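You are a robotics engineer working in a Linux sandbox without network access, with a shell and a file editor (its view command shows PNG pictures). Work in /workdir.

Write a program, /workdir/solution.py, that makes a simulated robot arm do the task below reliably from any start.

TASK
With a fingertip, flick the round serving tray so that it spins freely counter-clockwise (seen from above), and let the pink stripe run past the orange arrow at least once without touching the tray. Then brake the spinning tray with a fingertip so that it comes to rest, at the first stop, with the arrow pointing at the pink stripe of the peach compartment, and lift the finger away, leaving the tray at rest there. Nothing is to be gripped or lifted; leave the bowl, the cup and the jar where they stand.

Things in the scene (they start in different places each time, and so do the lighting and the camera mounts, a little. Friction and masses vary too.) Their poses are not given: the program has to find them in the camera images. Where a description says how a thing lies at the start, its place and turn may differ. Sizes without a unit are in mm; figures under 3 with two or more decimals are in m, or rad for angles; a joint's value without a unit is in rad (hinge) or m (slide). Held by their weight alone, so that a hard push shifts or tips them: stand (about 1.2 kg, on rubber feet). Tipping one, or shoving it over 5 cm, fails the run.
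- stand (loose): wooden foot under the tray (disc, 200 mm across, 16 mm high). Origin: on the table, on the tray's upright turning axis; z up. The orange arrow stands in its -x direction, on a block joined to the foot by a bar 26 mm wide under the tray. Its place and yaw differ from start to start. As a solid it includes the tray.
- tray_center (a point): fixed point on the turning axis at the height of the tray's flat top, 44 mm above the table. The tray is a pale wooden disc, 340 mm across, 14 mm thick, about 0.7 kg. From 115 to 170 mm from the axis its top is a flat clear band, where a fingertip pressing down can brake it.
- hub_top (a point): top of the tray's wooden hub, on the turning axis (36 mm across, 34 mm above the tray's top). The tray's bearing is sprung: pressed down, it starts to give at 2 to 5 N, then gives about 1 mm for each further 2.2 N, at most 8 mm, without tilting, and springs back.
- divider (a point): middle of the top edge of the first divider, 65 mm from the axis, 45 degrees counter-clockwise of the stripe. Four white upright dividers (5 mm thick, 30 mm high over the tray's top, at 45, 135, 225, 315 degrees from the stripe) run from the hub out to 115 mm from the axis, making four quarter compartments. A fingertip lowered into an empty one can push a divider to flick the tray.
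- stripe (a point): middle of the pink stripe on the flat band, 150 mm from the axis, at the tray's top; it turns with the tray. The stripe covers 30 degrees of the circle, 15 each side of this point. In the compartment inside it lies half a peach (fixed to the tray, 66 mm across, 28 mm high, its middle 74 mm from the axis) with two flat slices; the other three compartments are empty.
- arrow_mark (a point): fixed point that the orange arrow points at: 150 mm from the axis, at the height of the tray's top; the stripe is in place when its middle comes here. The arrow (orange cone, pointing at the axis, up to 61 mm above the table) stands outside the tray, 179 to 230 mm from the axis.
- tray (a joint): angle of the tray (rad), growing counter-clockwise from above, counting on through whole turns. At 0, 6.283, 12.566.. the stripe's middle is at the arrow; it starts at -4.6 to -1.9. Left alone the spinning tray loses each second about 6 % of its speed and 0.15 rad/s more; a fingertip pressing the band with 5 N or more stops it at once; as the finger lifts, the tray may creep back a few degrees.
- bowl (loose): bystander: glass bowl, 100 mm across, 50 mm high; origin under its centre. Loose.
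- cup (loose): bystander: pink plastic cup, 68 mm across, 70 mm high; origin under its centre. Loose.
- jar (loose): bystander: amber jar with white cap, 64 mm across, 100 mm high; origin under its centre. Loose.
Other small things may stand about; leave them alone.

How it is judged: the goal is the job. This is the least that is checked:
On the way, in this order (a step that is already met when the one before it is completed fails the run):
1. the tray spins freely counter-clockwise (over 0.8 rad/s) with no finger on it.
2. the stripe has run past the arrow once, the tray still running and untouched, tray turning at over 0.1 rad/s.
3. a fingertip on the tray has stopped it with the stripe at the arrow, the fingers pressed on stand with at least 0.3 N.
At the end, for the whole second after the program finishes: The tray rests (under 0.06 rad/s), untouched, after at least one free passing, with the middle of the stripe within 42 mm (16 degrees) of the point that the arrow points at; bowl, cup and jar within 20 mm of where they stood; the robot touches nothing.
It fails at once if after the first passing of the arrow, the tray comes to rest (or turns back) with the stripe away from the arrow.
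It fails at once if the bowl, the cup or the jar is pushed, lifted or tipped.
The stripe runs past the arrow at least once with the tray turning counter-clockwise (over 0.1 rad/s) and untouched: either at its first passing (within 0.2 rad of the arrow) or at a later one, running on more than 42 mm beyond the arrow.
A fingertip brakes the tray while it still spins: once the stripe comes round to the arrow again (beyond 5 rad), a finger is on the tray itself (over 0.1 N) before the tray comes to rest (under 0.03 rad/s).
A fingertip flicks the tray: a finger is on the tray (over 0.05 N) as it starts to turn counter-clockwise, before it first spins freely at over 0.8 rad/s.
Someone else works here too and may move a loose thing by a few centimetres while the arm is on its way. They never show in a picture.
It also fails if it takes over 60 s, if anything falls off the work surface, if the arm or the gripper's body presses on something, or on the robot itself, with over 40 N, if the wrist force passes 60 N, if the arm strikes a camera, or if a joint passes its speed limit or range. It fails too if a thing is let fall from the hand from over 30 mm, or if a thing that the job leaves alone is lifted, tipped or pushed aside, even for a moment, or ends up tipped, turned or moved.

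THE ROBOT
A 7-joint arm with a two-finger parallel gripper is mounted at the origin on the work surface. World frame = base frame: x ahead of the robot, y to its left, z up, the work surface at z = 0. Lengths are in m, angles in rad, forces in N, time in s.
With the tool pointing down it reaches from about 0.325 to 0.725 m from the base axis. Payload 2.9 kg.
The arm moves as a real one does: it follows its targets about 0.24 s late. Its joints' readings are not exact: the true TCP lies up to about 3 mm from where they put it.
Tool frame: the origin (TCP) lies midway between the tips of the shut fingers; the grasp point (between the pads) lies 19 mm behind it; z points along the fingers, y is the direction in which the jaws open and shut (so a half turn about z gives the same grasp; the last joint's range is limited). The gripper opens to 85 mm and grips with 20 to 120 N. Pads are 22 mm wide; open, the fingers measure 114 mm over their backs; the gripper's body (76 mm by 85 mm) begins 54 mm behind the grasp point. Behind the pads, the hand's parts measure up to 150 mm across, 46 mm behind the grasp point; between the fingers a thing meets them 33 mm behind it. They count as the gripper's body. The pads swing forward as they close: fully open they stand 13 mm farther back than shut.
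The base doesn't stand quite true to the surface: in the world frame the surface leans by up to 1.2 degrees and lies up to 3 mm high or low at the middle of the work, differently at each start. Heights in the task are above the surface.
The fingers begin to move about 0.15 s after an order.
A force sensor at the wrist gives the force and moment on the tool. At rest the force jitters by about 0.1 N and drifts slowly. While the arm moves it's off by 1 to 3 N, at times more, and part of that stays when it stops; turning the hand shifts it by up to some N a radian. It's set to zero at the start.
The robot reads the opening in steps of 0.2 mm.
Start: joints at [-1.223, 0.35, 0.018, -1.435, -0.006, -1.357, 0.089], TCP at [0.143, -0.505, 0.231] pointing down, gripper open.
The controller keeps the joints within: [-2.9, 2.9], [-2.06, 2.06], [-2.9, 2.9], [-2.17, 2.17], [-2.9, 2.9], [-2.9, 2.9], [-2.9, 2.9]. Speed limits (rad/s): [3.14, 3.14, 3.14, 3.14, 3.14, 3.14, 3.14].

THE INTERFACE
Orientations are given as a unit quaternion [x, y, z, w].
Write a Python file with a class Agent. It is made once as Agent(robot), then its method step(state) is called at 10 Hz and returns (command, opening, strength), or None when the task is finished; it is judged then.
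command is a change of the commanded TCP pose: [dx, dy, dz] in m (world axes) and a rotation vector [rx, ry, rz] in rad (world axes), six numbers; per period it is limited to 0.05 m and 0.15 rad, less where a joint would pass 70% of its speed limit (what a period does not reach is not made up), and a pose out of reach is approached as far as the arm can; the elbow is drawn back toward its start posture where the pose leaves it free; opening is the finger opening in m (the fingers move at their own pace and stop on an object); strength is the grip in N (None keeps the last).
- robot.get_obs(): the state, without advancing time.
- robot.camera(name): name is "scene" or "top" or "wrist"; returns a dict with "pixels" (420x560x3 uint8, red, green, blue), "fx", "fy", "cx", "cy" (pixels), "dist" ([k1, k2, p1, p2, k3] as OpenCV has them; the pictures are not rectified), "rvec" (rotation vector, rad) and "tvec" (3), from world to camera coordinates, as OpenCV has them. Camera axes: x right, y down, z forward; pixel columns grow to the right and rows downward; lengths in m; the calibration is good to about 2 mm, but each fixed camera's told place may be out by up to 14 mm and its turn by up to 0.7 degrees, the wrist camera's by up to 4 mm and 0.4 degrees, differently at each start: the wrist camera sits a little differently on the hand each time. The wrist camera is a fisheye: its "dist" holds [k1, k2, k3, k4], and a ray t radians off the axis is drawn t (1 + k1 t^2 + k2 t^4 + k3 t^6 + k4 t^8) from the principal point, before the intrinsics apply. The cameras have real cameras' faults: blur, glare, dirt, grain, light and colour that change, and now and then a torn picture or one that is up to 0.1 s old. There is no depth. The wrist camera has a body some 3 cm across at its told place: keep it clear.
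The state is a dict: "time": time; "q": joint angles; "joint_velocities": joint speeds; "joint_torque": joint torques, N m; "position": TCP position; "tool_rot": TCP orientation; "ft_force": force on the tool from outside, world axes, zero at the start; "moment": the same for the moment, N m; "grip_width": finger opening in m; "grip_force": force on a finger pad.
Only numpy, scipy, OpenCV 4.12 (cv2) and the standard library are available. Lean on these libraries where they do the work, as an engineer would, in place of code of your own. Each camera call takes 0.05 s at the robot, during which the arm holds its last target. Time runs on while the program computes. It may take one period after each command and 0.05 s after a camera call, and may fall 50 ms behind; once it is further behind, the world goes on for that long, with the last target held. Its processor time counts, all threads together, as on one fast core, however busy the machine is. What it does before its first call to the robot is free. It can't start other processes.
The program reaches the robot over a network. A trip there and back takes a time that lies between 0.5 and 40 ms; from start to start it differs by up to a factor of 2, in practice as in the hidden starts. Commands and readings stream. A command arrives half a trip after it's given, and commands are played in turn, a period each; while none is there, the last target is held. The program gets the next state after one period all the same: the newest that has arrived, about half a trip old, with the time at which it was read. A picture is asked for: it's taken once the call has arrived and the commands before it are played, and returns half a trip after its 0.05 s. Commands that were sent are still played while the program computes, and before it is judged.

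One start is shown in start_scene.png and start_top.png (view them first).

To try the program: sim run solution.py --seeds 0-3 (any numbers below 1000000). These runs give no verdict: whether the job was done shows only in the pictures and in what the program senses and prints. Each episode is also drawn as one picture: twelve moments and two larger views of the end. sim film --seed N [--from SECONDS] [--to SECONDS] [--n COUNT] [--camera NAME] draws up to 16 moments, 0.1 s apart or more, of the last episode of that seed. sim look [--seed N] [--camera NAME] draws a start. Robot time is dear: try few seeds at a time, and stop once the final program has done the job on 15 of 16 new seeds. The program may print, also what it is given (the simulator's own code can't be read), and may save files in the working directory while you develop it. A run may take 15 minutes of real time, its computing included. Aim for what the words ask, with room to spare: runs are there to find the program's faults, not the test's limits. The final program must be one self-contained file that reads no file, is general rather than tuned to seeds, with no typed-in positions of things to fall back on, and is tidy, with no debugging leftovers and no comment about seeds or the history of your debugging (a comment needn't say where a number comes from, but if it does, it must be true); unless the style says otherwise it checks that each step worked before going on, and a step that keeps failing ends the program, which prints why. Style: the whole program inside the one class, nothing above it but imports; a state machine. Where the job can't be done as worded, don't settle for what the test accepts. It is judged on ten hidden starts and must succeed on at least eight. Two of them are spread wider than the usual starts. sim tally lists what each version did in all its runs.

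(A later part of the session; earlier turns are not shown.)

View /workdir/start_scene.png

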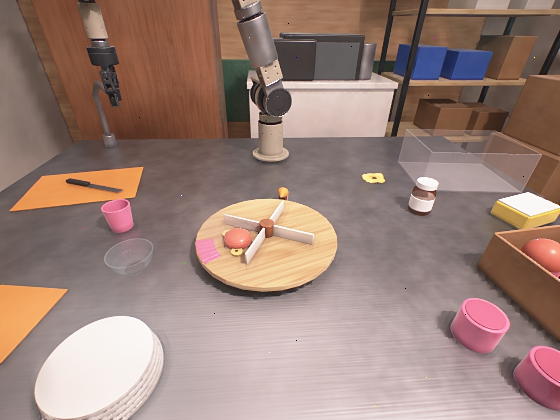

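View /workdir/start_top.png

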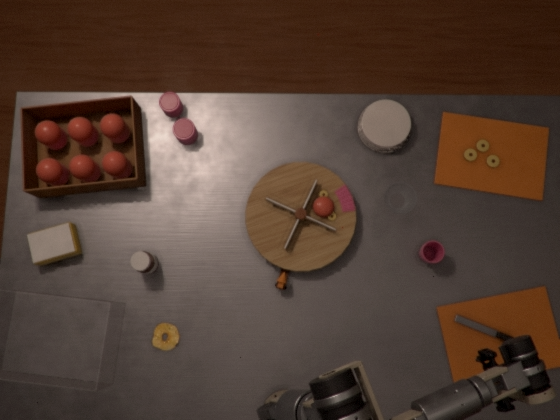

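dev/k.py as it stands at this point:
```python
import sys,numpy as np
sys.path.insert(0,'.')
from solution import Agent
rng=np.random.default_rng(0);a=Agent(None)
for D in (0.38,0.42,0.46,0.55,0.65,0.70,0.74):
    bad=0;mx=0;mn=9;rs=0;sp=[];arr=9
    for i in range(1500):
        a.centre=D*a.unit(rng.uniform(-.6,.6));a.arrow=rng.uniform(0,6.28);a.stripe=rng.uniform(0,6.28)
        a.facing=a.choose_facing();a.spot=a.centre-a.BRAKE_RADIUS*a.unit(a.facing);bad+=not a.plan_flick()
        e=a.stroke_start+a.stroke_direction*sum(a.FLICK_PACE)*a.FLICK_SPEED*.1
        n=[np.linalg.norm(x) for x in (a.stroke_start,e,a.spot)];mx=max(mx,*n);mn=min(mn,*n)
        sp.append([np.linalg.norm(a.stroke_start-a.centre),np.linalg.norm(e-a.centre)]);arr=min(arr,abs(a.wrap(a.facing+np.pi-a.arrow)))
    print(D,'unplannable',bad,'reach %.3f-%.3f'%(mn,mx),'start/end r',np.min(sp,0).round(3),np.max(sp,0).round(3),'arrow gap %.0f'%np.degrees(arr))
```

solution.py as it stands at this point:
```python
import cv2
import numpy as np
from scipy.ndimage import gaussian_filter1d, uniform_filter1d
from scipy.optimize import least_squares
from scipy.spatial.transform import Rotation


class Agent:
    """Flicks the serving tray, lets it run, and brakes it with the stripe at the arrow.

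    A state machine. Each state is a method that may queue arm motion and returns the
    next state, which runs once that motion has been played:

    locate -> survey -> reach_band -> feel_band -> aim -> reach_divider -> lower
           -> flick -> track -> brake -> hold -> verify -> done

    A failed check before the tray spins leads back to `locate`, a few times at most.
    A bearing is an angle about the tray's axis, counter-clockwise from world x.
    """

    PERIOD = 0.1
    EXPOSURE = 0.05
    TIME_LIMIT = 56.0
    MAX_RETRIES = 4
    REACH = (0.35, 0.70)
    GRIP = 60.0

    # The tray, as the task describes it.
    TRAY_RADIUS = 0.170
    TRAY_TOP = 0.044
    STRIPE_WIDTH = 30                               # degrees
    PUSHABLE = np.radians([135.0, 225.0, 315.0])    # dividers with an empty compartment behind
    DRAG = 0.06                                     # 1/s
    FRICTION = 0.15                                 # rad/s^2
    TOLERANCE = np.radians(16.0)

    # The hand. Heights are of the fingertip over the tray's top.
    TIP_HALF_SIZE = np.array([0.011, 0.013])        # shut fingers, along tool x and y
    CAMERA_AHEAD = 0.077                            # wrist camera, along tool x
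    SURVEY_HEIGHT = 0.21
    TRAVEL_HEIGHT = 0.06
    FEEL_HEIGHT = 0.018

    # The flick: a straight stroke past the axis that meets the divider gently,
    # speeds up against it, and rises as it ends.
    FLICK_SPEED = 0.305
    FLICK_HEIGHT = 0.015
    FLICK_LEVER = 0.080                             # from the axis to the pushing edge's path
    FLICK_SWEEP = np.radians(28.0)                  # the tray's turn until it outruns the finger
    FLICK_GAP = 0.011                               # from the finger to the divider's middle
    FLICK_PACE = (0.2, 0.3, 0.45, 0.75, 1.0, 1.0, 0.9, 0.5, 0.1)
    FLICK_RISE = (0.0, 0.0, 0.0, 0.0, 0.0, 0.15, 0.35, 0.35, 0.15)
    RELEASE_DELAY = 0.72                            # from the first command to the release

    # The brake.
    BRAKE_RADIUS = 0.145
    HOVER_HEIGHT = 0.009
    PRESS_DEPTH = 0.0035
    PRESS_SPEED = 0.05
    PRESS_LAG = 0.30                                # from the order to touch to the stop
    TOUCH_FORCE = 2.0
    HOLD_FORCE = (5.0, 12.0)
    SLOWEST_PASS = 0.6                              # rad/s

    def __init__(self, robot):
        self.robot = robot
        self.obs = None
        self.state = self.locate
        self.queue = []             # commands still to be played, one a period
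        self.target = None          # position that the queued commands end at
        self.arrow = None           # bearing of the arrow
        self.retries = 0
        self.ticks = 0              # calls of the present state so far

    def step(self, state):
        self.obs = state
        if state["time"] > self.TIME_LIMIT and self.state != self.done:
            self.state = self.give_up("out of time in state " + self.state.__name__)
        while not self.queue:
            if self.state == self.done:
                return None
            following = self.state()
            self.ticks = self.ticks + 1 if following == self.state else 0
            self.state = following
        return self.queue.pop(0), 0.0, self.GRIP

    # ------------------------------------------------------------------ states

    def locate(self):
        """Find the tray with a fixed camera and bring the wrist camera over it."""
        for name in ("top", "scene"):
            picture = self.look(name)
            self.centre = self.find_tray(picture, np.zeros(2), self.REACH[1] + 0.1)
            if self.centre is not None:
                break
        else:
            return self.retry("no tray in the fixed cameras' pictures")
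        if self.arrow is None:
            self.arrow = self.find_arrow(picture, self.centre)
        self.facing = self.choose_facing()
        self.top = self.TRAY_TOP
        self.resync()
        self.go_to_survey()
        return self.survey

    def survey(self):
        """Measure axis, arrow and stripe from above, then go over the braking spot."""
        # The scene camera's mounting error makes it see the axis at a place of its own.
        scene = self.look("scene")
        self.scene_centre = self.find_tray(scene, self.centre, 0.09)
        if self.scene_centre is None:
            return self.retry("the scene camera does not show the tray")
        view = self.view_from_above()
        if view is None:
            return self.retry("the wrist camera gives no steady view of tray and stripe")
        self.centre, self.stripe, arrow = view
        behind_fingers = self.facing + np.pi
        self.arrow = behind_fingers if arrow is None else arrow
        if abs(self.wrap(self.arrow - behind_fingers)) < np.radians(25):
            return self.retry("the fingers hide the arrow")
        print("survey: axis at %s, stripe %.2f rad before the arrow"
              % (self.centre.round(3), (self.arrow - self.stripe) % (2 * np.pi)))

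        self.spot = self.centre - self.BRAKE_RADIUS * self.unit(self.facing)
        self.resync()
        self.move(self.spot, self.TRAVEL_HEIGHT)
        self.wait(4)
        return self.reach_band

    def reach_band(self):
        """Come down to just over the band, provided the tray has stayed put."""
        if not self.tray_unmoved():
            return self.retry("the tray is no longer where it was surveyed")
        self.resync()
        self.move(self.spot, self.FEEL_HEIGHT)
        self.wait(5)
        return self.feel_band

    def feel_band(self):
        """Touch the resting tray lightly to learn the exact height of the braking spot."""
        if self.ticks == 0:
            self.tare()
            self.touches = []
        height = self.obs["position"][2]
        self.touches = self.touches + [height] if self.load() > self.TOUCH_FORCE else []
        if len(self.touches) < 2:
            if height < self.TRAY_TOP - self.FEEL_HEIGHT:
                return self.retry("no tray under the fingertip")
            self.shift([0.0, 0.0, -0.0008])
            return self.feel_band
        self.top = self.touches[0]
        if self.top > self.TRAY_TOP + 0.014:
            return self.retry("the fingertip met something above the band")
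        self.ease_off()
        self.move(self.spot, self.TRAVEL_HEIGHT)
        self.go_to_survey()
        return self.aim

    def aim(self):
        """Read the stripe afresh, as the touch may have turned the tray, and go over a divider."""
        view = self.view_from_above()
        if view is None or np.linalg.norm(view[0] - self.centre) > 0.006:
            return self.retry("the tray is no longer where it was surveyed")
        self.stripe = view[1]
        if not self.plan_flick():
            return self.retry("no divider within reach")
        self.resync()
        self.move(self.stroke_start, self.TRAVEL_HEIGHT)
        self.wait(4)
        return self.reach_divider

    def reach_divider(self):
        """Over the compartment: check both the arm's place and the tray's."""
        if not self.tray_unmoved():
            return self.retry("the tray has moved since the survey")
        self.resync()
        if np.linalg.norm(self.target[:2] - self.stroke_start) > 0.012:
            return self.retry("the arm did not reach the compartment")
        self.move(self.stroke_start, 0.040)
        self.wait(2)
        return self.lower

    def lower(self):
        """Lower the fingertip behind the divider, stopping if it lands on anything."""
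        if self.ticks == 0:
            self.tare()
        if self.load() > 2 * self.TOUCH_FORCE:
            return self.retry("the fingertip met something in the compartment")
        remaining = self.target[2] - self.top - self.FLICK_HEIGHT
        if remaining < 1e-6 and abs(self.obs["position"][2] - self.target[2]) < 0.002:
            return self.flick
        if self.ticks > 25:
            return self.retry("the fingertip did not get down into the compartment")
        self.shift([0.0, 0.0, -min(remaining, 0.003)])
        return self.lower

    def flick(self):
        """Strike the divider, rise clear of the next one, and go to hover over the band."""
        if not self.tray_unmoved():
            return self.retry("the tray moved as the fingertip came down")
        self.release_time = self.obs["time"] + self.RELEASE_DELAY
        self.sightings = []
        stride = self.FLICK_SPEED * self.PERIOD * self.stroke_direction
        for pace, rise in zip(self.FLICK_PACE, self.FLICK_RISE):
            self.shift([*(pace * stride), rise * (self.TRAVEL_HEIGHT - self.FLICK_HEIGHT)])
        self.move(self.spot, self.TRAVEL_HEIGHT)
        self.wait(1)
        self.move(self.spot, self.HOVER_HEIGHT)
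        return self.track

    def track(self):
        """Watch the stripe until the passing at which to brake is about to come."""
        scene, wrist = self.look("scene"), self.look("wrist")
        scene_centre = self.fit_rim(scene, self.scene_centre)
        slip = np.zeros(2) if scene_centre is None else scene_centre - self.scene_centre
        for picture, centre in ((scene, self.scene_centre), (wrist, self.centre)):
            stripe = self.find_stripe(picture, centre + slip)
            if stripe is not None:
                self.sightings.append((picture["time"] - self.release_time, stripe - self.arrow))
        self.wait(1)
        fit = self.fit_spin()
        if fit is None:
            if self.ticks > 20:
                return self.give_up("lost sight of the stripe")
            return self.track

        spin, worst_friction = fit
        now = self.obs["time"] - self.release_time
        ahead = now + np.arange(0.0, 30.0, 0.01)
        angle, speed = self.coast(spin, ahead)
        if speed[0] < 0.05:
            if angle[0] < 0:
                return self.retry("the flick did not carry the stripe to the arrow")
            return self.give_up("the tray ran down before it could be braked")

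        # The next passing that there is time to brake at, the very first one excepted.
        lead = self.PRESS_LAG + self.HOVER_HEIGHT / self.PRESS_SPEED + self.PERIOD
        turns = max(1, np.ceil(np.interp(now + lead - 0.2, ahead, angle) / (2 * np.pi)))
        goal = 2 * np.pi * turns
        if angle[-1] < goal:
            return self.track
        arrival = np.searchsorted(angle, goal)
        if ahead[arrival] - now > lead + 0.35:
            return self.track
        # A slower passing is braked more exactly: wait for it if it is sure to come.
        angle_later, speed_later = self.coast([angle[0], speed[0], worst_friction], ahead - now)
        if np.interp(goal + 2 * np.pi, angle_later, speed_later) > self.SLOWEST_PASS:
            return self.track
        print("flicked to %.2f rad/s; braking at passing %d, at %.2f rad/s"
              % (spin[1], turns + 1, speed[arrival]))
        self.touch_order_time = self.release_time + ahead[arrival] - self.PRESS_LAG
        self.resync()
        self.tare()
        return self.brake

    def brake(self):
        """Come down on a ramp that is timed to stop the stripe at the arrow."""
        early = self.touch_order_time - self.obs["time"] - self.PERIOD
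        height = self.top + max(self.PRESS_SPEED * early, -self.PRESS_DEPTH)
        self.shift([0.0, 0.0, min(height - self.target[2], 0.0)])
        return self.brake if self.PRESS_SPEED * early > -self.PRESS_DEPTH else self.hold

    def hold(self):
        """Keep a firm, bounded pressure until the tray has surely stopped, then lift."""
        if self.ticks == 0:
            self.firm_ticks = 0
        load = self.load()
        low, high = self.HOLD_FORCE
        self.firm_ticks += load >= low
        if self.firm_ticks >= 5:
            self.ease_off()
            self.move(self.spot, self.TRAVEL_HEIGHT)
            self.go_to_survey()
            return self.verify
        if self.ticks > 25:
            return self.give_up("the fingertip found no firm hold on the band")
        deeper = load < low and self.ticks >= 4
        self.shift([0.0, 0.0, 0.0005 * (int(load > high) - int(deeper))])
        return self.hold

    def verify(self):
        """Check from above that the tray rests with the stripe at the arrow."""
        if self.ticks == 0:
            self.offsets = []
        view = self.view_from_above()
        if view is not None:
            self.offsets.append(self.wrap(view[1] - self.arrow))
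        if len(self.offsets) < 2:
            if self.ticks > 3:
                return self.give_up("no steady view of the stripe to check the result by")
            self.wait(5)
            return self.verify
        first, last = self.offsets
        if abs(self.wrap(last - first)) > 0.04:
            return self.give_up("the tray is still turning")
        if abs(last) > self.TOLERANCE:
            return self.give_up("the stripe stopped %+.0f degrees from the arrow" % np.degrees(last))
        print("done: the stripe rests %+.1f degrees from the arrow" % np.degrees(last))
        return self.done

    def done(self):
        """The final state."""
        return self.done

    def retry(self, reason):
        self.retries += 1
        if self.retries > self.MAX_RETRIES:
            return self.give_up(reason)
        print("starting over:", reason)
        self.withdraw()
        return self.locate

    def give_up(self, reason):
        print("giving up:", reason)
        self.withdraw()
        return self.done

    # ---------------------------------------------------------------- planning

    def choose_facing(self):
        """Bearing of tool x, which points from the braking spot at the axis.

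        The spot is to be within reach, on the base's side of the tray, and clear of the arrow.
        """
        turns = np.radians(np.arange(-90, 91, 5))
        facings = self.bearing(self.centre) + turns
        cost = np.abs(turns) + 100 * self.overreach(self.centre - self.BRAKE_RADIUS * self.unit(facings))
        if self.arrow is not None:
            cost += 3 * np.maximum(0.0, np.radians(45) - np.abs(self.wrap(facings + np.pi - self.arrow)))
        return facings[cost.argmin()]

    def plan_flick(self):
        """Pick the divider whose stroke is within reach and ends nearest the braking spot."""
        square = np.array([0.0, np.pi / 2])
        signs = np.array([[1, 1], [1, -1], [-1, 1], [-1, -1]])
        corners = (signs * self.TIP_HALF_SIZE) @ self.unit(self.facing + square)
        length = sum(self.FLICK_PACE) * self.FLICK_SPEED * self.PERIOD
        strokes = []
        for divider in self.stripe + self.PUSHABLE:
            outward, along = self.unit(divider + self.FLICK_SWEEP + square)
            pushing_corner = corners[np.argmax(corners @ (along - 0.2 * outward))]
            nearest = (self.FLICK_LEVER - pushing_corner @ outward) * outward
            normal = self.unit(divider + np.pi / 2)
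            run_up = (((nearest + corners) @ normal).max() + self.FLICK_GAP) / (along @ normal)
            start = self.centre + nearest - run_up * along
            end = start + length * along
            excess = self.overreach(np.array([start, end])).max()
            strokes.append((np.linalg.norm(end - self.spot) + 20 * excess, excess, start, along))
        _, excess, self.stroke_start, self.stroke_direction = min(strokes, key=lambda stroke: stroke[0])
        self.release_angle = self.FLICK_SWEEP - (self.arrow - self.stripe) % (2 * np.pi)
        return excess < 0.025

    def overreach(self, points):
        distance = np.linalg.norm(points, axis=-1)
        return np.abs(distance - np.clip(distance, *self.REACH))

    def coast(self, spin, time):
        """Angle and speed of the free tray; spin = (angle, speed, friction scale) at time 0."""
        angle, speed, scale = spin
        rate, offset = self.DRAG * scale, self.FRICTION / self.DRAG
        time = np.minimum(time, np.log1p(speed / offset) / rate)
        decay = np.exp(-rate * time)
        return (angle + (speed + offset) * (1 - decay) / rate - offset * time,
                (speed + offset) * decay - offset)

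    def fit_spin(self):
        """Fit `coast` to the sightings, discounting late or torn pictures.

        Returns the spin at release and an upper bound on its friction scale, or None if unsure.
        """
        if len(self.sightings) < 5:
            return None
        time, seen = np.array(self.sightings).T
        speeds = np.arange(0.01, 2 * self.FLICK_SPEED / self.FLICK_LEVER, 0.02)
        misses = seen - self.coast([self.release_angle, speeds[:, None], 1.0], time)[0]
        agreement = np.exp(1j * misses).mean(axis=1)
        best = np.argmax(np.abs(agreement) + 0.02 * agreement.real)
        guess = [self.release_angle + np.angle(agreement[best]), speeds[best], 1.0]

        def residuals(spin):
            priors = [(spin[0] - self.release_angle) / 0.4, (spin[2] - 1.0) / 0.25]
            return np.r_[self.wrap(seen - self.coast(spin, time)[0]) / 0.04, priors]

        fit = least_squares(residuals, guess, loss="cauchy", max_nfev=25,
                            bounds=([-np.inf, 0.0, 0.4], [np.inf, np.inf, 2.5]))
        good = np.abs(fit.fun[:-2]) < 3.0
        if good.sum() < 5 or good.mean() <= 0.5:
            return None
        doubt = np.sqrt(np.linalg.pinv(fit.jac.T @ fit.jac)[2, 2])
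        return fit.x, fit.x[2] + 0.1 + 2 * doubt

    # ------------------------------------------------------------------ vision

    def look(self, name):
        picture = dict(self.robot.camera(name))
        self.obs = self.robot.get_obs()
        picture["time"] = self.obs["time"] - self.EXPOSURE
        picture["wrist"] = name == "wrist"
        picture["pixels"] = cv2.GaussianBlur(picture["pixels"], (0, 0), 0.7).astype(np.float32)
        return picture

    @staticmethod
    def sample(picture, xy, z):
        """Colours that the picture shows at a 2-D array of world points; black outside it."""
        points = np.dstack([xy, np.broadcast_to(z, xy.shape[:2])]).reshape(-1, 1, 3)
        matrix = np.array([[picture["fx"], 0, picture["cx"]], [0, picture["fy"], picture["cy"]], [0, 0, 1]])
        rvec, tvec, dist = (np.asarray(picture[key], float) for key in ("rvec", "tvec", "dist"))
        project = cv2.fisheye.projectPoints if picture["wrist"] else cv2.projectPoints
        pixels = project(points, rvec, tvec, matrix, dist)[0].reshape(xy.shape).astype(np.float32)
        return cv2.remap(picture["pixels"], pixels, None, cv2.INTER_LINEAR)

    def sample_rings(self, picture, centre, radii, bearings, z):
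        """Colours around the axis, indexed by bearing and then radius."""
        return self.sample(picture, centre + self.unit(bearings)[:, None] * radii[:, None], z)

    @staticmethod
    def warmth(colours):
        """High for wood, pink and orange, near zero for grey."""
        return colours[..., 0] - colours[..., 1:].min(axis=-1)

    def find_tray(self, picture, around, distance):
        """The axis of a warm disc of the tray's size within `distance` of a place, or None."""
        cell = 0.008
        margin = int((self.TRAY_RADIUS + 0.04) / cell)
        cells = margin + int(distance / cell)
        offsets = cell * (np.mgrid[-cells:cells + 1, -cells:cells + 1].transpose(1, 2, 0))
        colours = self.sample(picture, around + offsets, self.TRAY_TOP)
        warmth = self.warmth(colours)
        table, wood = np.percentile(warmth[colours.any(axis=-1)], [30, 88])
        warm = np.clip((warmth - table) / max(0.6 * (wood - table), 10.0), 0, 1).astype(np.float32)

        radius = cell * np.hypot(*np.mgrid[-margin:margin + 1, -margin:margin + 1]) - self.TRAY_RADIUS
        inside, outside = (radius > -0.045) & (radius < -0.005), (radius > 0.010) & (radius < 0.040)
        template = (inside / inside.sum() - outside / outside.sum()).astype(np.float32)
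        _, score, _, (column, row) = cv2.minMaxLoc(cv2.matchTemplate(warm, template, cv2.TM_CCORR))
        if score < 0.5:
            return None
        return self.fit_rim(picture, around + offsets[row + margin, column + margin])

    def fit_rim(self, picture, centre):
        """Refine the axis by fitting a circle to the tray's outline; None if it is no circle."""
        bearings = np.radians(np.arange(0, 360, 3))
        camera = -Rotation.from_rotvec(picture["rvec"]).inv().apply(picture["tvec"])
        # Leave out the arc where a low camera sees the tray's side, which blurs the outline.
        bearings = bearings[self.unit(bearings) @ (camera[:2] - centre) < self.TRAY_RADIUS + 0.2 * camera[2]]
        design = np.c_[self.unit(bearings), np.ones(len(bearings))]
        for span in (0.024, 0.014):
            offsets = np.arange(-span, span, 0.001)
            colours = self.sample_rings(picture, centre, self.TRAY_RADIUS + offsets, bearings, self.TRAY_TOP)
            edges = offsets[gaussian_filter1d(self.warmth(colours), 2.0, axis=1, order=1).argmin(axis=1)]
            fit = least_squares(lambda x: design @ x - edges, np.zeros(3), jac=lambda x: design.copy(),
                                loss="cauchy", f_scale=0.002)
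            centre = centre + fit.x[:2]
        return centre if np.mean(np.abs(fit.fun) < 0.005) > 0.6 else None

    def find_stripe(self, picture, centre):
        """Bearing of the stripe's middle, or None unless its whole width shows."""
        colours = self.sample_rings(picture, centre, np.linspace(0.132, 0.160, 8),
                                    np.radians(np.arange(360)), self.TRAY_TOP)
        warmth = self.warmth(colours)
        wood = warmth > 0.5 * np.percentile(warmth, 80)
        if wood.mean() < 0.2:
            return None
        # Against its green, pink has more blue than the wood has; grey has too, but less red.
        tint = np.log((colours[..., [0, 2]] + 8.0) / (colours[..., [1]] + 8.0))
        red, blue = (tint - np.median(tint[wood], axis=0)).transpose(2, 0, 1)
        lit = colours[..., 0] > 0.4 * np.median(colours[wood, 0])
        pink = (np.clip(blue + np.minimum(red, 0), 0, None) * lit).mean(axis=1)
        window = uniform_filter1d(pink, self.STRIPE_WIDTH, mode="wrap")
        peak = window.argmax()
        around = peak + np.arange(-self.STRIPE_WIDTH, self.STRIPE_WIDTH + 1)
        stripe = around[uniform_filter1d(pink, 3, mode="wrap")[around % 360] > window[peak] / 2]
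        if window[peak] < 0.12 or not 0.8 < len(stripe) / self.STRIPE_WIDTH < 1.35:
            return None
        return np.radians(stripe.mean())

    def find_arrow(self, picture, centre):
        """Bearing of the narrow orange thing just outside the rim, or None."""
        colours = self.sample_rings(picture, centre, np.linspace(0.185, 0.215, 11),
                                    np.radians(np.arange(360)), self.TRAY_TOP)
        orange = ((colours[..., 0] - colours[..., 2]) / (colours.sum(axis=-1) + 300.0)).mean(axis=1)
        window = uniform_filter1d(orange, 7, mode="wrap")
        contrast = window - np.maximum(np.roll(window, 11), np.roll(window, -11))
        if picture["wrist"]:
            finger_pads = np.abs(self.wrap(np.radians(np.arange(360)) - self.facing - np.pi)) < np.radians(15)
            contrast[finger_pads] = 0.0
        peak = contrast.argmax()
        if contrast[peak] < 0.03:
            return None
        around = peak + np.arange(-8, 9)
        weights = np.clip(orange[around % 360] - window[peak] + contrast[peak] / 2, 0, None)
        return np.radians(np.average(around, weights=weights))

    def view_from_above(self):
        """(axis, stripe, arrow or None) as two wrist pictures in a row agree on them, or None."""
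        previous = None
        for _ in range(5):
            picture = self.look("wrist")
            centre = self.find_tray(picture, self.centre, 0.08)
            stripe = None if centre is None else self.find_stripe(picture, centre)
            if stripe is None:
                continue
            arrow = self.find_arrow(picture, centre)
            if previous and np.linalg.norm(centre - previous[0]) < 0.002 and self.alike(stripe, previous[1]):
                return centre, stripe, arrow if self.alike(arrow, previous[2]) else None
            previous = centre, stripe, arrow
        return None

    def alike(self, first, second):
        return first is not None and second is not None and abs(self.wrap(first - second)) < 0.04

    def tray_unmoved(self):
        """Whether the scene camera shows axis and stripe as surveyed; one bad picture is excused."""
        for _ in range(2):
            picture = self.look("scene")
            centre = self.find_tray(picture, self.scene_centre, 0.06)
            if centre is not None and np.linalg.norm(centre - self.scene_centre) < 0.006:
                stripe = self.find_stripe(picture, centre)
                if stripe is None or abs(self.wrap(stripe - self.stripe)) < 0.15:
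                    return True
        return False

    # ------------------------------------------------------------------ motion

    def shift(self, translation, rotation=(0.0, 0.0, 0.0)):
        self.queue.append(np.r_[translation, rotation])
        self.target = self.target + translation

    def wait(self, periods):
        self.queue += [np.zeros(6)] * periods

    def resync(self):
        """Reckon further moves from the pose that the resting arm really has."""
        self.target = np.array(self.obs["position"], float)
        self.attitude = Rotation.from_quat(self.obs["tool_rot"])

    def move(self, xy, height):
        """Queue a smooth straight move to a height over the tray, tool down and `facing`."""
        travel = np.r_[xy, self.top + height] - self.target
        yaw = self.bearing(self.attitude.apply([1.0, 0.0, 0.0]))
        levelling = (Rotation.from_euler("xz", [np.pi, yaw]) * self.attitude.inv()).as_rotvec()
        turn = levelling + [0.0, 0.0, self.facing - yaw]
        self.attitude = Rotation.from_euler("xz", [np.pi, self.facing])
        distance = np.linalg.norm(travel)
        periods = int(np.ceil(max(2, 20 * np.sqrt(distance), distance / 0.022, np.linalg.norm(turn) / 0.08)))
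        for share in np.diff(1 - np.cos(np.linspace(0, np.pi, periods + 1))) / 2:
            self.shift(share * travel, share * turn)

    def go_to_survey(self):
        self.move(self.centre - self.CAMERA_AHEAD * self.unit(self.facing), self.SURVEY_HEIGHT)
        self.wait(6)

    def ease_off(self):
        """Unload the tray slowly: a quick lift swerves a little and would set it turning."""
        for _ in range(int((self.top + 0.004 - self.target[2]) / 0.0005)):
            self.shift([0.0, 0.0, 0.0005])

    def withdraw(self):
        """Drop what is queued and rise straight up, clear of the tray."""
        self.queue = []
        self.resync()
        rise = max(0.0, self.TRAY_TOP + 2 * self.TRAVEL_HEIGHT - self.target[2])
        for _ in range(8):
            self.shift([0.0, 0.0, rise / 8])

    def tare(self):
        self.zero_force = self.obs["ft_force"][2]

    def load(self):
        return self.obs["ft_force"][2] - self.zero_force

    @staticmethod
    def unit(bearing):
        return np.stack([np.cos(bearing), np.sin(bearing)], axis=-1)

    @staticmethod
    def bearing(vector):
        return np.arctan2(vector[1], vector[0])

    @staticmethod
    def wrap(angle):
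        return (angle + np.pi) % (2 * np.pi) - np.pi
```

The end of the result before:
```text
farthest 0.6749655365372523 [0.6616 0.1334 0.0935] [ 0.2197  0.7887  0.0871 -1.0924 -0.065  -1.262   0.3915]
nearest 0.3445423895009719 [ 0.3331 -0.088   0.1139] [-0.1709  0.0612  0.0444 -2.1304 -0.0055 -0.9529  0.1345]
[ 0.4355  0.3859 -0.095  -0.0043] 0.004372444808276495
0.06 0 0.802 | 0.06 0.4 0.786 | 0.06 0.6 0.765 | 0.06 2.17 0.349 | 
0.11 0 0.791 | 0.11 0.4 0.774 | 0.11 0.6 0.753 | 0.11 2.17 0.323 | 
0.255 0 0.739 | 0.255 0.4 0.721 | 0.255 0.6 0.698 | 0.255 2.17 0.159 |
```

```bash
cd /workdir; python3 - <<'E'
s=open('solution.py').read()
def rep(a,b):
    global s
    assert s.count(a)==1,a
    s=s.replace(a,b)
def between(a,b,new):
    global s
    i=s.index(a);j=s.index(b,i);s=s[:i]+new+s[j:]
rep('''    REACH = (0.35, 0.70)
''','''    EASY_REACH = (0.375, 0.70)                      # from the base axis, at the tray's height
    FULL_REACH = (0.350, 0.75)
''')
rep("np.zeros(2), self.REACH[1] + 0.1)","np.zeros(2), self.FULL_REACH[1] + 0.05)")
rep('''        cost = np.abs(turns) + 100 * self.overreach(self.centre - self.BRAKE_RADIUS * self.unit(facings))
''','''        spots = self.centre - self.BRAKE_RADIUS * self.unit(facings)
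        cost = np.abs(turns) + 100 * np.linalg.norm(spots - self.within(self.EASY_REACH, spots), axis=1)
''')
between("    def plan_flick(self):","    def coast(",'''    def plan_flick(self):
        """Waypoints of the stroke that is easy to reach and ends near the braking spot, or None."""
        square = np.array([0.0, np.pi / 2])
        signs = np.array([[1, 1], [1, -1], [-1, 1], [-1, -1]])
        corners = (signs * self.TIP_HALF_SIZE) @ self.unit(self.facing + square)
        progress = np.cumsum(np.r_[0.0, self.FLICK_PACE])[:, None] * self.FLICK_SPEED * self.PERIOD
        pushing = np.cumsum(np.r_[0.0, self.FLICK_RISE]) == 0
        options = []
        for divider in self.stripe + self.PUSHABLE:
            outward, along = self.unit(divider + self.FLICK_SWEEP + square)
            pushing_corner = corners[np.argmax(corners @ (along - 0.2 * outward))]
            nearest = (self.FLICK_LEVER - pushing_corner @ outward) * outward
            normal = self.unit(divider + np.pi / 2)
            run_up = (((nearest + corners) @ normal).max() + self.FLICK_GAP) / (along @ normal)
            ideal = self.centre + nearest + (progress - run_up) * along
            # Only the rising end of a stroke may be bent to keep it within reach.
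            stroke = self.within(self.FULL_REACH, ideal)
            if np.abs(stroke - ideal)[pushing].max() < 0.002:
                strain = np.linalg.norm(ideal - self.within(self.EASY_REACH, ideal), axis=1).max()
                options.append((np.linalg.norm(stroke[-1] - self.spot) + 20 * strain, stroke))
        return min(options, key=lambda option: option[0])[1] if options else None

    @staticmethod
    def within(reach, points):
        """The nearest points whose distance from the base axis lies within `reach`."""
        distance = np.linalg.norm(points, axis=-1, keepdims=True)
        return points * np.clip(distance, *reach) / distance

''')
rep('''        if not self.plan_flick():
''','''        self.stroke = self.plan_flick()
        if self.stroke is None:
''')
s=s.replace("self.stroke_start","self.stroke[0]")
rep('''        self.sightings = []
        stride = self.FLICK_SPEED * self.PERIOD * self.stroke_direction
        for pace, rise in zip(self.FLICK_PACE, self.FLICK_RISE):
            self.shift([*(pace * stride), rise''','''        self.release_angle = self.FLICK_SWEEP - (self.arrow - self.stripe) % (2 * np.pi)
        self.sightings = []
        for stride, rise in zip(np.diff(self.stroke, axis=0), self.FLICK_RISE):
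            self.shift([*stride, rise''')
# every sample lies in the plane of the tray's top
rep('''    @staticmethod
    def sample(picture, xy, z):
        """Colours that the picture shows at a 2-D array of world points; black outside it."""
        points = np.dstack([xy, np.broadcast_to(z, xy.shape[:2])]).reshape(-1, 1, 3)''','''    def sample(self, picture, xy):
        """Colours at a grid of points in the plane of the tray's top; black outside the picture."""
        points = np.dstack([xy, np.full(xy.shape[:2], self.TRAY_TOP)]).reshape(-1, 1, 3)''')
rep("radii, bearings, z):","radii, bearings=np.radians(np.arange(360))):")
rep('''"""Colours around the axis, indexed by bearing and then radius."""''','''"""Colours around the axis, indexed by bearing (whole degrees unless given) and radius."""''')
rep("radii[:, None], z)","radii[:, None])")
rep("around + offsets, self.TRAY_TOP)","around + offsets)")
rep("offsets, bearings, self.TRAY_TOP)","offsets, bearings)")
s=s.replace(""",
                                    np.radians(np.arange(360)), self.TRAY_TOP)""",")")
rep('''        table, wood = np.percentile(warmth[colours.any(axis=-1)], [30, 88])
''','''        if not colours.any():
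            return None
        table, wood = np.percentile(warmth[colours.any(axis=-1)], [30, 88])
''')
rep('''        warmth = self.warmth(colours)
        if not colours.any():
            return None
''','''        if not colours.any():
            return None
        warmth = self.warmth(colours)
''')
open('solution.py','w').write(s)
E
cat > dev/k.py <<'E'
import sys,numpy as np
sys.path.insert(0,'.')
from solution import Agent
rng=np.random.default_rng(0);a=Agent(None)
for D in (0.38,0.42,0.46,0.55,0.65,0.68,0.70,0.72):
    bad=0;mx=0;mn=9;arr=9
    for i in range(1500):
        a.centre=D*a.unit(rng.uniform(-.6,.6));a.arrow=rng.uniform(0,6.28);a.stripe=rng.uniform(0,6.28)
        a.facing=a.choose_facing();a.spot=a.centre-a.BRAKE_RADIUS*a.unit(a.facing);s=a.plan_flick()
        arr=min(arr,abs(a.wrap(a.facing+np.pi-a.arrow)))
        if s is None: bad+=1;continue
        n=np.linalg.norm(np.r_[s,[a.spot]],axis=1);mx=max(mx,*n);mn=min(mn,*n)
    print(D,'unplannable',bad,'reach %.3f-%.3f'%(mn,mx),'arrow gap %.0f'%np.degrees(arr))
E
python3 dev/k.py; sed -i '/col=a.sample_rings/,$d' dev/t.py
(sed 's/return min(options, key=lambda option: option\[0\])\[1\]/return max(options, key=lambda option: np.linalg.norm(option[1], axis=1).max())[1]/' solution.py; cat dev/wrap.txt) > dev/far.py; sim run dev/far.py --seeds 13-14; python3 dev/t.py 18; python3 - <<'E'
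import pickle,numpy as np
for n in (18,19):
    d=pickle.load(open('/workdir/dev/run_%02d.pkl'%n,'rb'));print(np.linalg.norm(d['stroke'],axis=1).round(3))
E
```

```text
0.38 unplannable 0 reach 0.350-0.500 arrow gap 45
0.42 unplannable 0 reach 0.350-0.542 arrow gap 45
0.46 unplannable 0 reach 0.365-0.584 arrow gap 45
0.55 unplannable 0 reach 0.405-0.674 arrow gap 43
0.65 unplannable 0 reach 0.505-0.737 arrow gap 43
0.68 unplannable 0 reach 0.535-0.750 arrow gap 43
0.7 unplannable 0 reach 0.555-0.750 arrow gap 43
0.72 unplannable 52 reach 0.575-0.750 arrow gap 43
seed 13: ran (32.87 s, 0.19 s of it while the program computed)
  peaks (forces smoothed over 0.04 s; joint_speed as a share of its limit): {'wrist_N': 8.43, 'joint_speed': 0.28}; upsets: ['stand was moved 32 mm at 3.8 s']
  printed:
    survey: axis at [0.616 0.077], stripe 4.38 rad before the arrow
    flicked to 3.89 rad/s; braking at passing 4, at 1.46 rad/s
    done: the stripe rests +1.2 degrees from the arrow
    saved 18
seed 14: ran (33.57 s, 0.17 s of it while the program computed)
  peaks (forces smoothed over 0.04 s; joint_speed as a share of its limit): {'wrist_N': 8.21, 'joint_speed': 0.39}
  printed:
    survey: axis at [ 0.628 -0.035], stripe 2.87 rad before the arrow
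    flicked to 4.23 rad/s; braking at passing 5, at 1.52 rad/s
    done: the stripe rests +2.1 degrees from the arrow
    saved 19
seed 13 drawn, picture: /workdir/pics/film_21_13.png
seed 14 drawn, picture: /workdir/pics/film_21_14.png
2 run
run_18 contact 0.301 stop 0.314 w 1.46 scale 0.91/1.05 trip 0.083 top 43.1 slip [ 0.7 -0.6] zflick 8.0 zhover 7.8 rmin 144 jv 0.88 j4 t16.9 track
run_19 contact 0.296 stop 0.324 w 1.52 scale 0.86/0.98 trip 0.092 top 41.7 slip [ 0.3 -0.2] zflick 11.8 zhover 7.4 rmin 144 jv 1.22 j4 t17.4 track
[0.724 0.719 0.711 0.7   0.682 0.657 0.634 0.613 0.601 0.599]
[0.664 0.667 0.67  0.676 0.687 0.701 0.717 0.732 0.741 0.743]
```

```bash
cd /workdir; python3 -m pyflakes solution.py 2>/dev/null; awk 'length>112' solution.py; md5sum solution.py; sim run solution.py --seeds 100-107
```

```text
581752b18bdd9d42b9f02bc44184a088  solution.py
seed 100: ran (29.06 s, 0.07 s of it while the program computed)
  peaks (forces smoothed over 0.04 s; joint_speed as a share of its limit): {'wrist_N': 8.98, 'joint_speed': 0.32}
  printed:
    survey: axis at [ 0.594 -0.026], stripe 1.98 rad before the arrow
    flicked to 3.25 rad/s; braking at passing 3, at 1.78 rad/s
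    done: the stripe rests +0.3 degrees from the arrow
seed 101: ran (26.97 s, 0.07 s of it while the program computed)
  peaks (forces smoothed over 0.04 s; joint_speed as a share of its limit): {'wrist_N': 6.19, 'joint_speed': 0.28}
  printed:
    survey: axis at [ 0.594 -0.023], stripe 3.82 rad before the arrow
    flicked to 3.28 rad/s; braking at passing 2, at 2.21 rad/s
    done: the stripe rests -3.6 degrees from the arrow
seed 102: ran (32.33 s, 0.13 s of it while the program computed)
  peaks (forces smoothed over 0.04 s; joint_speed as a share of its limit): {'wrist_N': 8.63, 'joint_speed': 0.23}; upsets: ['stand was moved 26 mm at 4.3 s']
  printed:
    survey: axis at [0.571 0.016], stripe 2.79 rad before the arrow
    starting over: the tray is no longer where it was surveyed
    survey: axis at [0.547 0.024], stripe 2.78 rad before the arrow
    flicked to 3.91 rad/s; braking at passing 3, at 2.16 rad/s
    done: the stripe rests +5.5 degrees from the arrow
seed 103: ran (37.88 s, 0.08 s of it while the program computed)
  peaks (forces smoothed over 0.04 s; joint_speed as a share of its limit): {'wrist_N': 8.08, 'joint_speed': 0.41}; upsets: ['stand was moved 18 mm at 4.3 s']
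  printed:
    survey: axis at [ 0.658 -0.068], stripe 2.27 rad before the arrow
    starting over: the tray is no longer where it was surveyed
    survey: axis at [ 0.658 -0.086], stripe 2.27 rad before the arrow
    flicked to 4.02 rad/s; braking at passing 5, at 1.22 rad/s
    done: the stripe rests -1.1 degrees from the arrow
seed 104: ran (26.68 s, 0.06 s of it while the program computed)
  peaks (forces smoothed over 0.04 s; joint_speed as a share of its limit): {'wrist_N': 6.19, 'joint_speed': 0.36}
  printed:
    survey: axis at [ 0.617 -0.043], stripe 3.59 rad before the arrow
    flicked to 3.21 rad/s; braking at passing 2, at 2.17 rad/s
    done: the stripe rests +1.9 degrees from the arrow
seed 105: ran (30.58 s, 0.24 s of it while the program computed)
  peaks (forces smoothed over 0.04 s; joint_speed as a share of its limit): {'wrist_N': 7.42, 'joint_speed': 0.46}; upsets: ['stand was moved 29 mm at 5.0 s']
  printed:
    survey: axis at [0.573 0.104], stripe 3.52 rad before the arrow
    starting over: the tray is no longer where it was surveyed
    survey: axis at [0.596 0.123], stripe 3.53 rad before the arrow
    flicked to 3.27 rad/s; braking at passing 2, at 2.16 rad/s
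    done: the stripe rests -2.7 degrees from the arrow
seed 106: ran (29.12 s, 0.08 s of it while the program computed)
  peaks (forces smoothed over 0.04 s; joint_speed as a share of its limit): {'wrist_N': 6.77, 'joint_speed': 0.33}
  printed:
    survey: axis at [ 0.641 -0.018], stripe 2.00 rad before the arrow
    flicked to 3.27 rad/s; braking at passing 3, at 1.66 rad/s
    done: the stripe rests +4.2 degrees from the arrow
seed 107: ran (25.4 s, 0.06 s of it while the program computed)
  peaks (forces smoothed over 0.04 s; joint_speed as a share of its limit): {'wrist_N': 7.18, 'joint_speed': 0.42}
  printed:
    survey: axis at [ 0.611 -0.063], stripe 3.27 rad before the arrow
    flicked to 3.12 rad/s; braking at passing 2, at 2.01 rad/s
    done: the stripe rests -5.6 degrees from the arrow
seed 100 drawn, picture: /workdir/pics/film_29_100.png
seed 101 drawn, picture: /workdir/pics/film_29_101.png
seed 102 drawn, picture: /workdir/pics/film_29_102.png
seed 103 drawn, picture: /workdir/pics/film_29_103.png
seed 104 drawn, picture: /workdir/pics/film_29_104.png
seed 105 drawn, picture: /workdir/pics/film_29_105.png
seed 106 drawn, picture: /workdir/pics/film_29_106.png
seed 107 drawn, picture: /workdir/pics/film_29_107.png
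8 run
```

```bash
cd /workdir; sim run solution.py --seeds 108-115; python3 - <<'E'
import cv2,glob,numpy as np
t=[]
for s in range(100,116):
    im=cv2.imread(glob.glob(f'pics/film_*_{s}.png')[0]);w=im[675:,:600][40:340,130:450];w=cv2.resize(w,(416,390)).copy()
    cv2.putText(w,str(s),(5,25),0,.8,(0,255,255),2);t.append(w)
cv2.imwrite('m.png',np.vstack([np.hstack(t[i:i+4]) for i in range(0,16,4)]))
E
sim tally; md5sum solution.py
```

View /workdir/m.png

```text
seed 108: ran (32.41 s, 0.12 s of it while the program computed)
  peaks (forces smoothed over 0.04 s; joint_speed as a share of its limit): {'wrist_N': 8.55, 'joint_speed': 0.42}; upsets: ['stand was moved 27 mm at 4.1 s']
  printed:
    survey: axis at [ 0.582 -0.01 ], stripe 3.96 rad before the arrow
    starting over: the tray is no longer where it was surveyed
    survey: axis at [ 0.567 -0.032], stripe 3.96 rad before the arrow
    flicked to 3.84 rad/s; braking at passing 3, at 1.95 rad/s
    done: the stripe rests +10.4 degrees from the arrow
seed 109: ran (30.78 s, 0.07 s of it while the program computed)
  peaks (forces smoothed over 0.04 s; joint_speed as a share of its limit): {'wrist_N': 7.73, 'joint_speed': 0.22}
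  printed:
    survey: axis at [0.599 0.021], stripe 2.98 rad before the arrow
    flicked to 3.99 rad/s; braking at passing 4, at 1.31 rad/s
    done: the stripe rests +0.6 degrees from the arrow
seed 110: ran (41.1 s, 0.07 s of it while the program computed)
  peaks (forces smoothed over 0.04 s; joint_speed as a share of its limit): {'wrist_N': 6.9, 'joint_speed': 0.22}
  printed:
    survey: axis at [ 0.606 -0.032], stripe 3.98 rad before the arrow
    starting over: the tray moved as the fingertip came down
    survey: axis at [ 0.606 -0.032], stripe 3.94 rad before the arrow
    flicked to 2.94 rad/s; braking at passing 2, at 1.82 rad/s
    done: the stripe rests -4.8 degrees from the arrow
seed 111: ran (33.47 s, 0.06 s of it while the program computed)
  peaks (forces smoothed over 0.04 s; joint_speed as a share of its limit): {'wrist_N': 8.19, 'joint_speed': 0.36}
  printed:
    survey: axis at [ 0.652 -0.053], stripe 2.52 rad before the arrow
    flicked to 4.15 rad/s; braking at passing 5, at 1.04 rad/s
    done: the stripe rests +1.2 degrees from the arrow
seed 112: ran (30.47 s, 0.08 s of it while the program computed)
  peaks (forces smoothed over 0.04 s; joint_speed as a share of its limit): {'wrist_N': 8.67, 'joint_speed': 0.3}
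  printed:
    survey: axis at [0.555 0.062], stripe 4.40 rad before the arrow
    flicked to 3.58 rad/s; braking at passing 3, at 1.82 rad/s
    done: the stripe rests +10.6 degrees from the arrow
seed 113: ran (25.42 s, 0.08 s of it while the program computed)
  peaks (forces smoothed over 0.04 s; joint_speed as a share of its limit): {'wrist_N': 7.04, 'joint_speed': 0.24}
  printed:
    survey: axis at [0.559 0.077], stripe 3.36 rad before the arrow
    flicked to 3.39 rad/s; braking at passing 2, at 2.30 rad/s
    done: the stripe rests -1.0 degrees from the arrow
seed 114: ran (27.07 s, 0.09 s of it while the program computed)
  peaks (forces smoothed over 0.04 s; joint_speed as a share of its limit): {'wrist_N': 6.51, 'joint_speed': 0.22}
  printed:
    survey: axis at [0.509 0.023], stripe 2.94 rad before the arrow
    flicked to 3.06 rad/s; braking at passing 2, at 2.00 rad/s
    done: the stripe rests -5.0 degrees from the arrow
seed 115: ran (29.21 s, 0.11 s of it while the program computed)
  peaks (forces smoothed over 0.04 s; joint_speed as a share of its limit): {'wrist_N': 7.57, 'joint_speed': 0.28}
  printed:
    survey: axis at [ 0.572 -0.093], stripe 4.59 rad before the arrow
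    flicked to 3.67 rad/s; braking at passing 3, at 1.78 rad/s
    done: the stripe rests +4.0 degrees from the arrow
seed 108 drawn, picture: /workdir/pics/film_37_108.png
seed 109 drawn, picture: /workdir/pics/film_37_109.png
seed 110 drawn, picture: /workdir/pics/film_37_110.png
seed 111 drawn, picture: /workdir/pics/film_37_111.png
seed 112 drawn, picture: /workdir/pics/film_37_112.png
seed 113 drawn, picture: /workdir/pics/film_37_113.png
seed 114 drawn, picture: /workdir/pics/film_37_114.png
seed 115 drawn, picture: /workdir/pics/film_37_115.png
8 run
version 1, dev/probe.py: 1 runs, on seeds 1; peak wrist force 3 N, highest fall 0 mm, largest shift of a thing to be left alone 0 mm
version 2, dev/logged.py: 1 runs, on seeds 1; peak wrist force 7 N, highest fall 0 mm, largest shift of a thing to be left alone 0 mm
version 3, dev/logged.py: 5 runs, on seeds 2-6; peak wrist force 7 N, highest fall 0 mm, largest shift of a thing to be left alone 0 mm
version 4, dev/logged.py: 6 runs, on seeds 3,6-10; peak wrist force 8 N, highest fall 0 mm, largest shift of a thing to be left alone 0 mm
version 5, dev/logged.py: 6 runs, on seeds 8,11-15; peak wrist force 9 N, highest fall 0 mm, largest shift of a thing to be left alone 0 mm
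version 6, dev/far.py: 2 runs, on seeds 13-14; peak wrist force 8 N, highest fall 0 mm, largest shift of a thing to be left alone 0 mm
version 7, solution.py as it stands: 16 runs, on seeds 100-115; peak wrist force 9 N, highest fall 0 mm, largest shift of a thing to be left alone 0 mm
581752b18bdd9d42b9f02bc44184a088  solution.py
```

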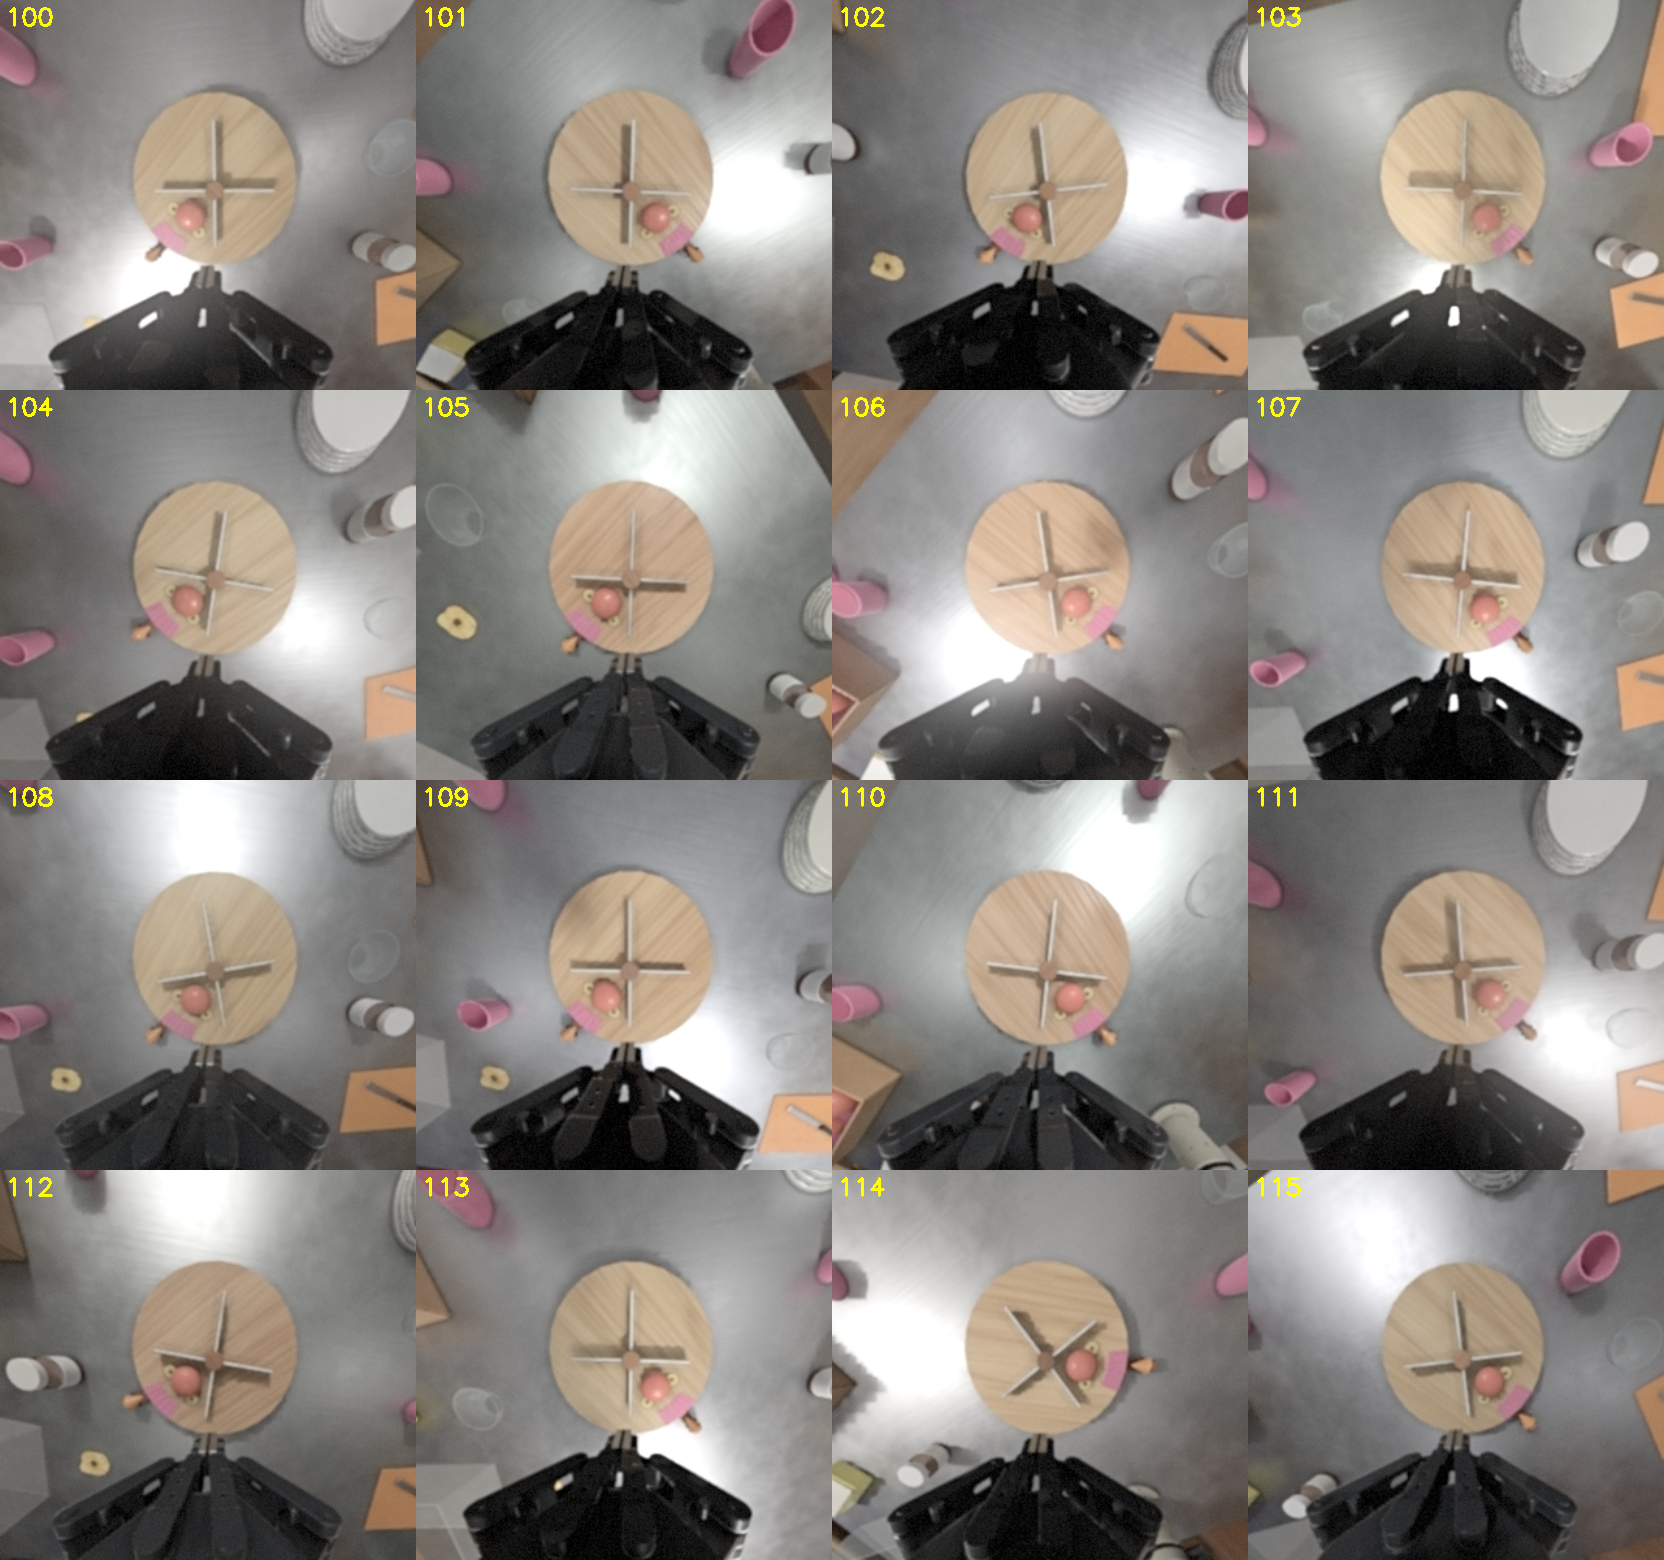

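```bash
cd /workdir; sim film --seed 110 --from 13.2 --to 16.2 --n 12 --camera wrist; sim film --seed 112 --from 24.0 --to 28.0 --n 16 --camera wrist; ls -t pics | head -2
```

```text
picture: /workdir/pics/part_4_110.png
picture: /workdir/pics/part_5_112.png
part_5_112.png
part_4_110.png
```

View /workdir/pics/part_4_110.png

View /workdir/pics/part_5_112.png

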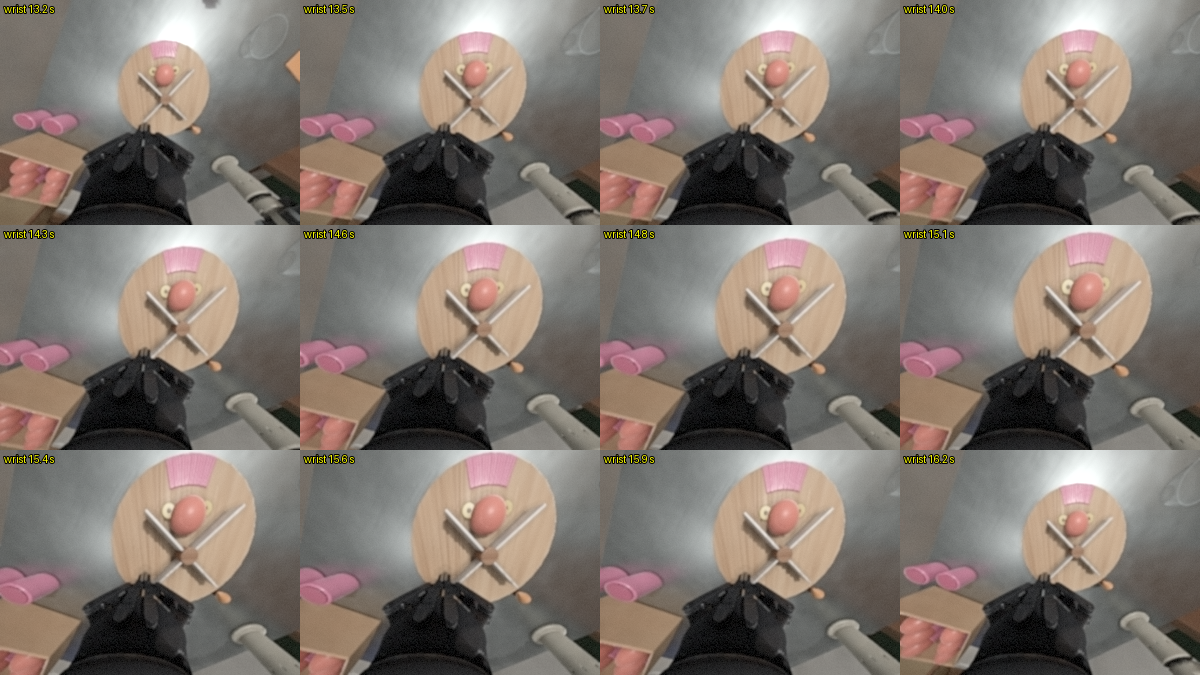

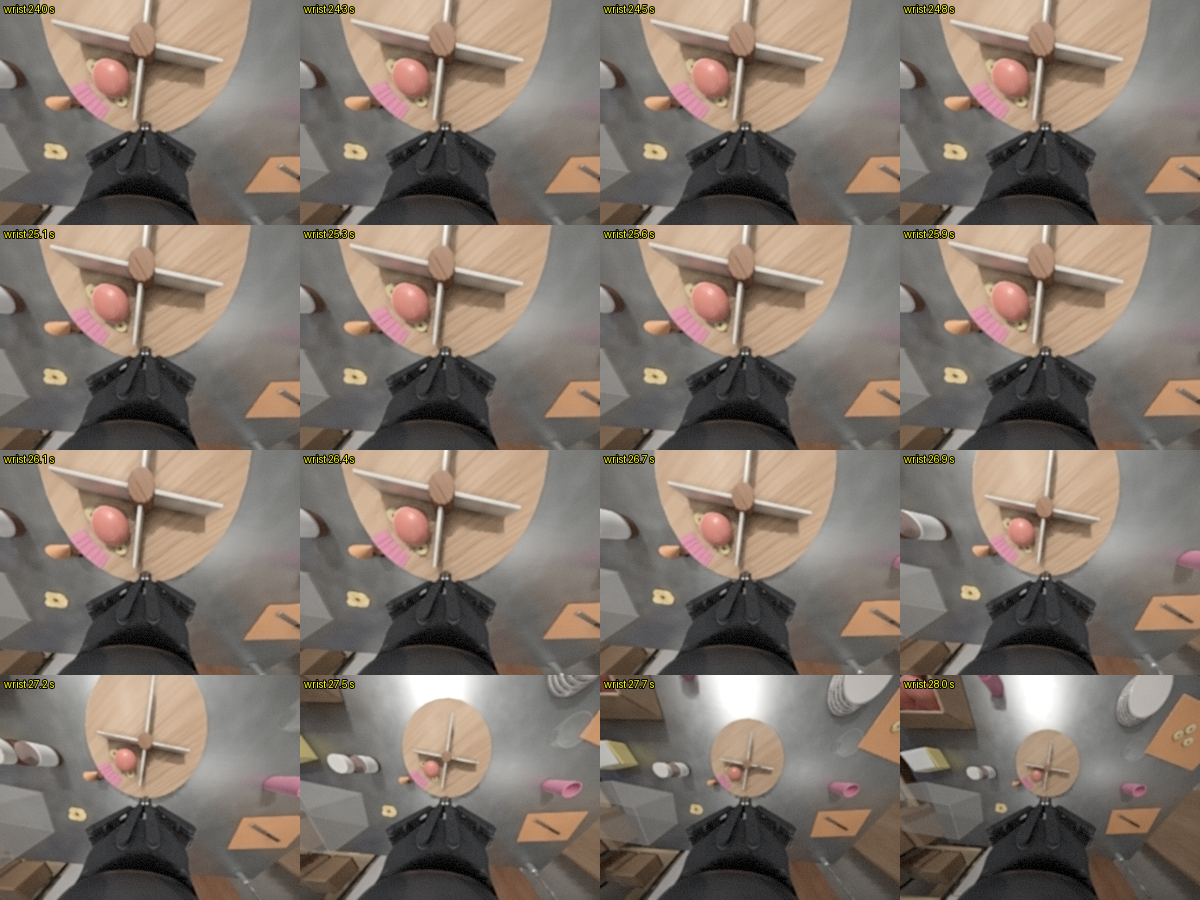

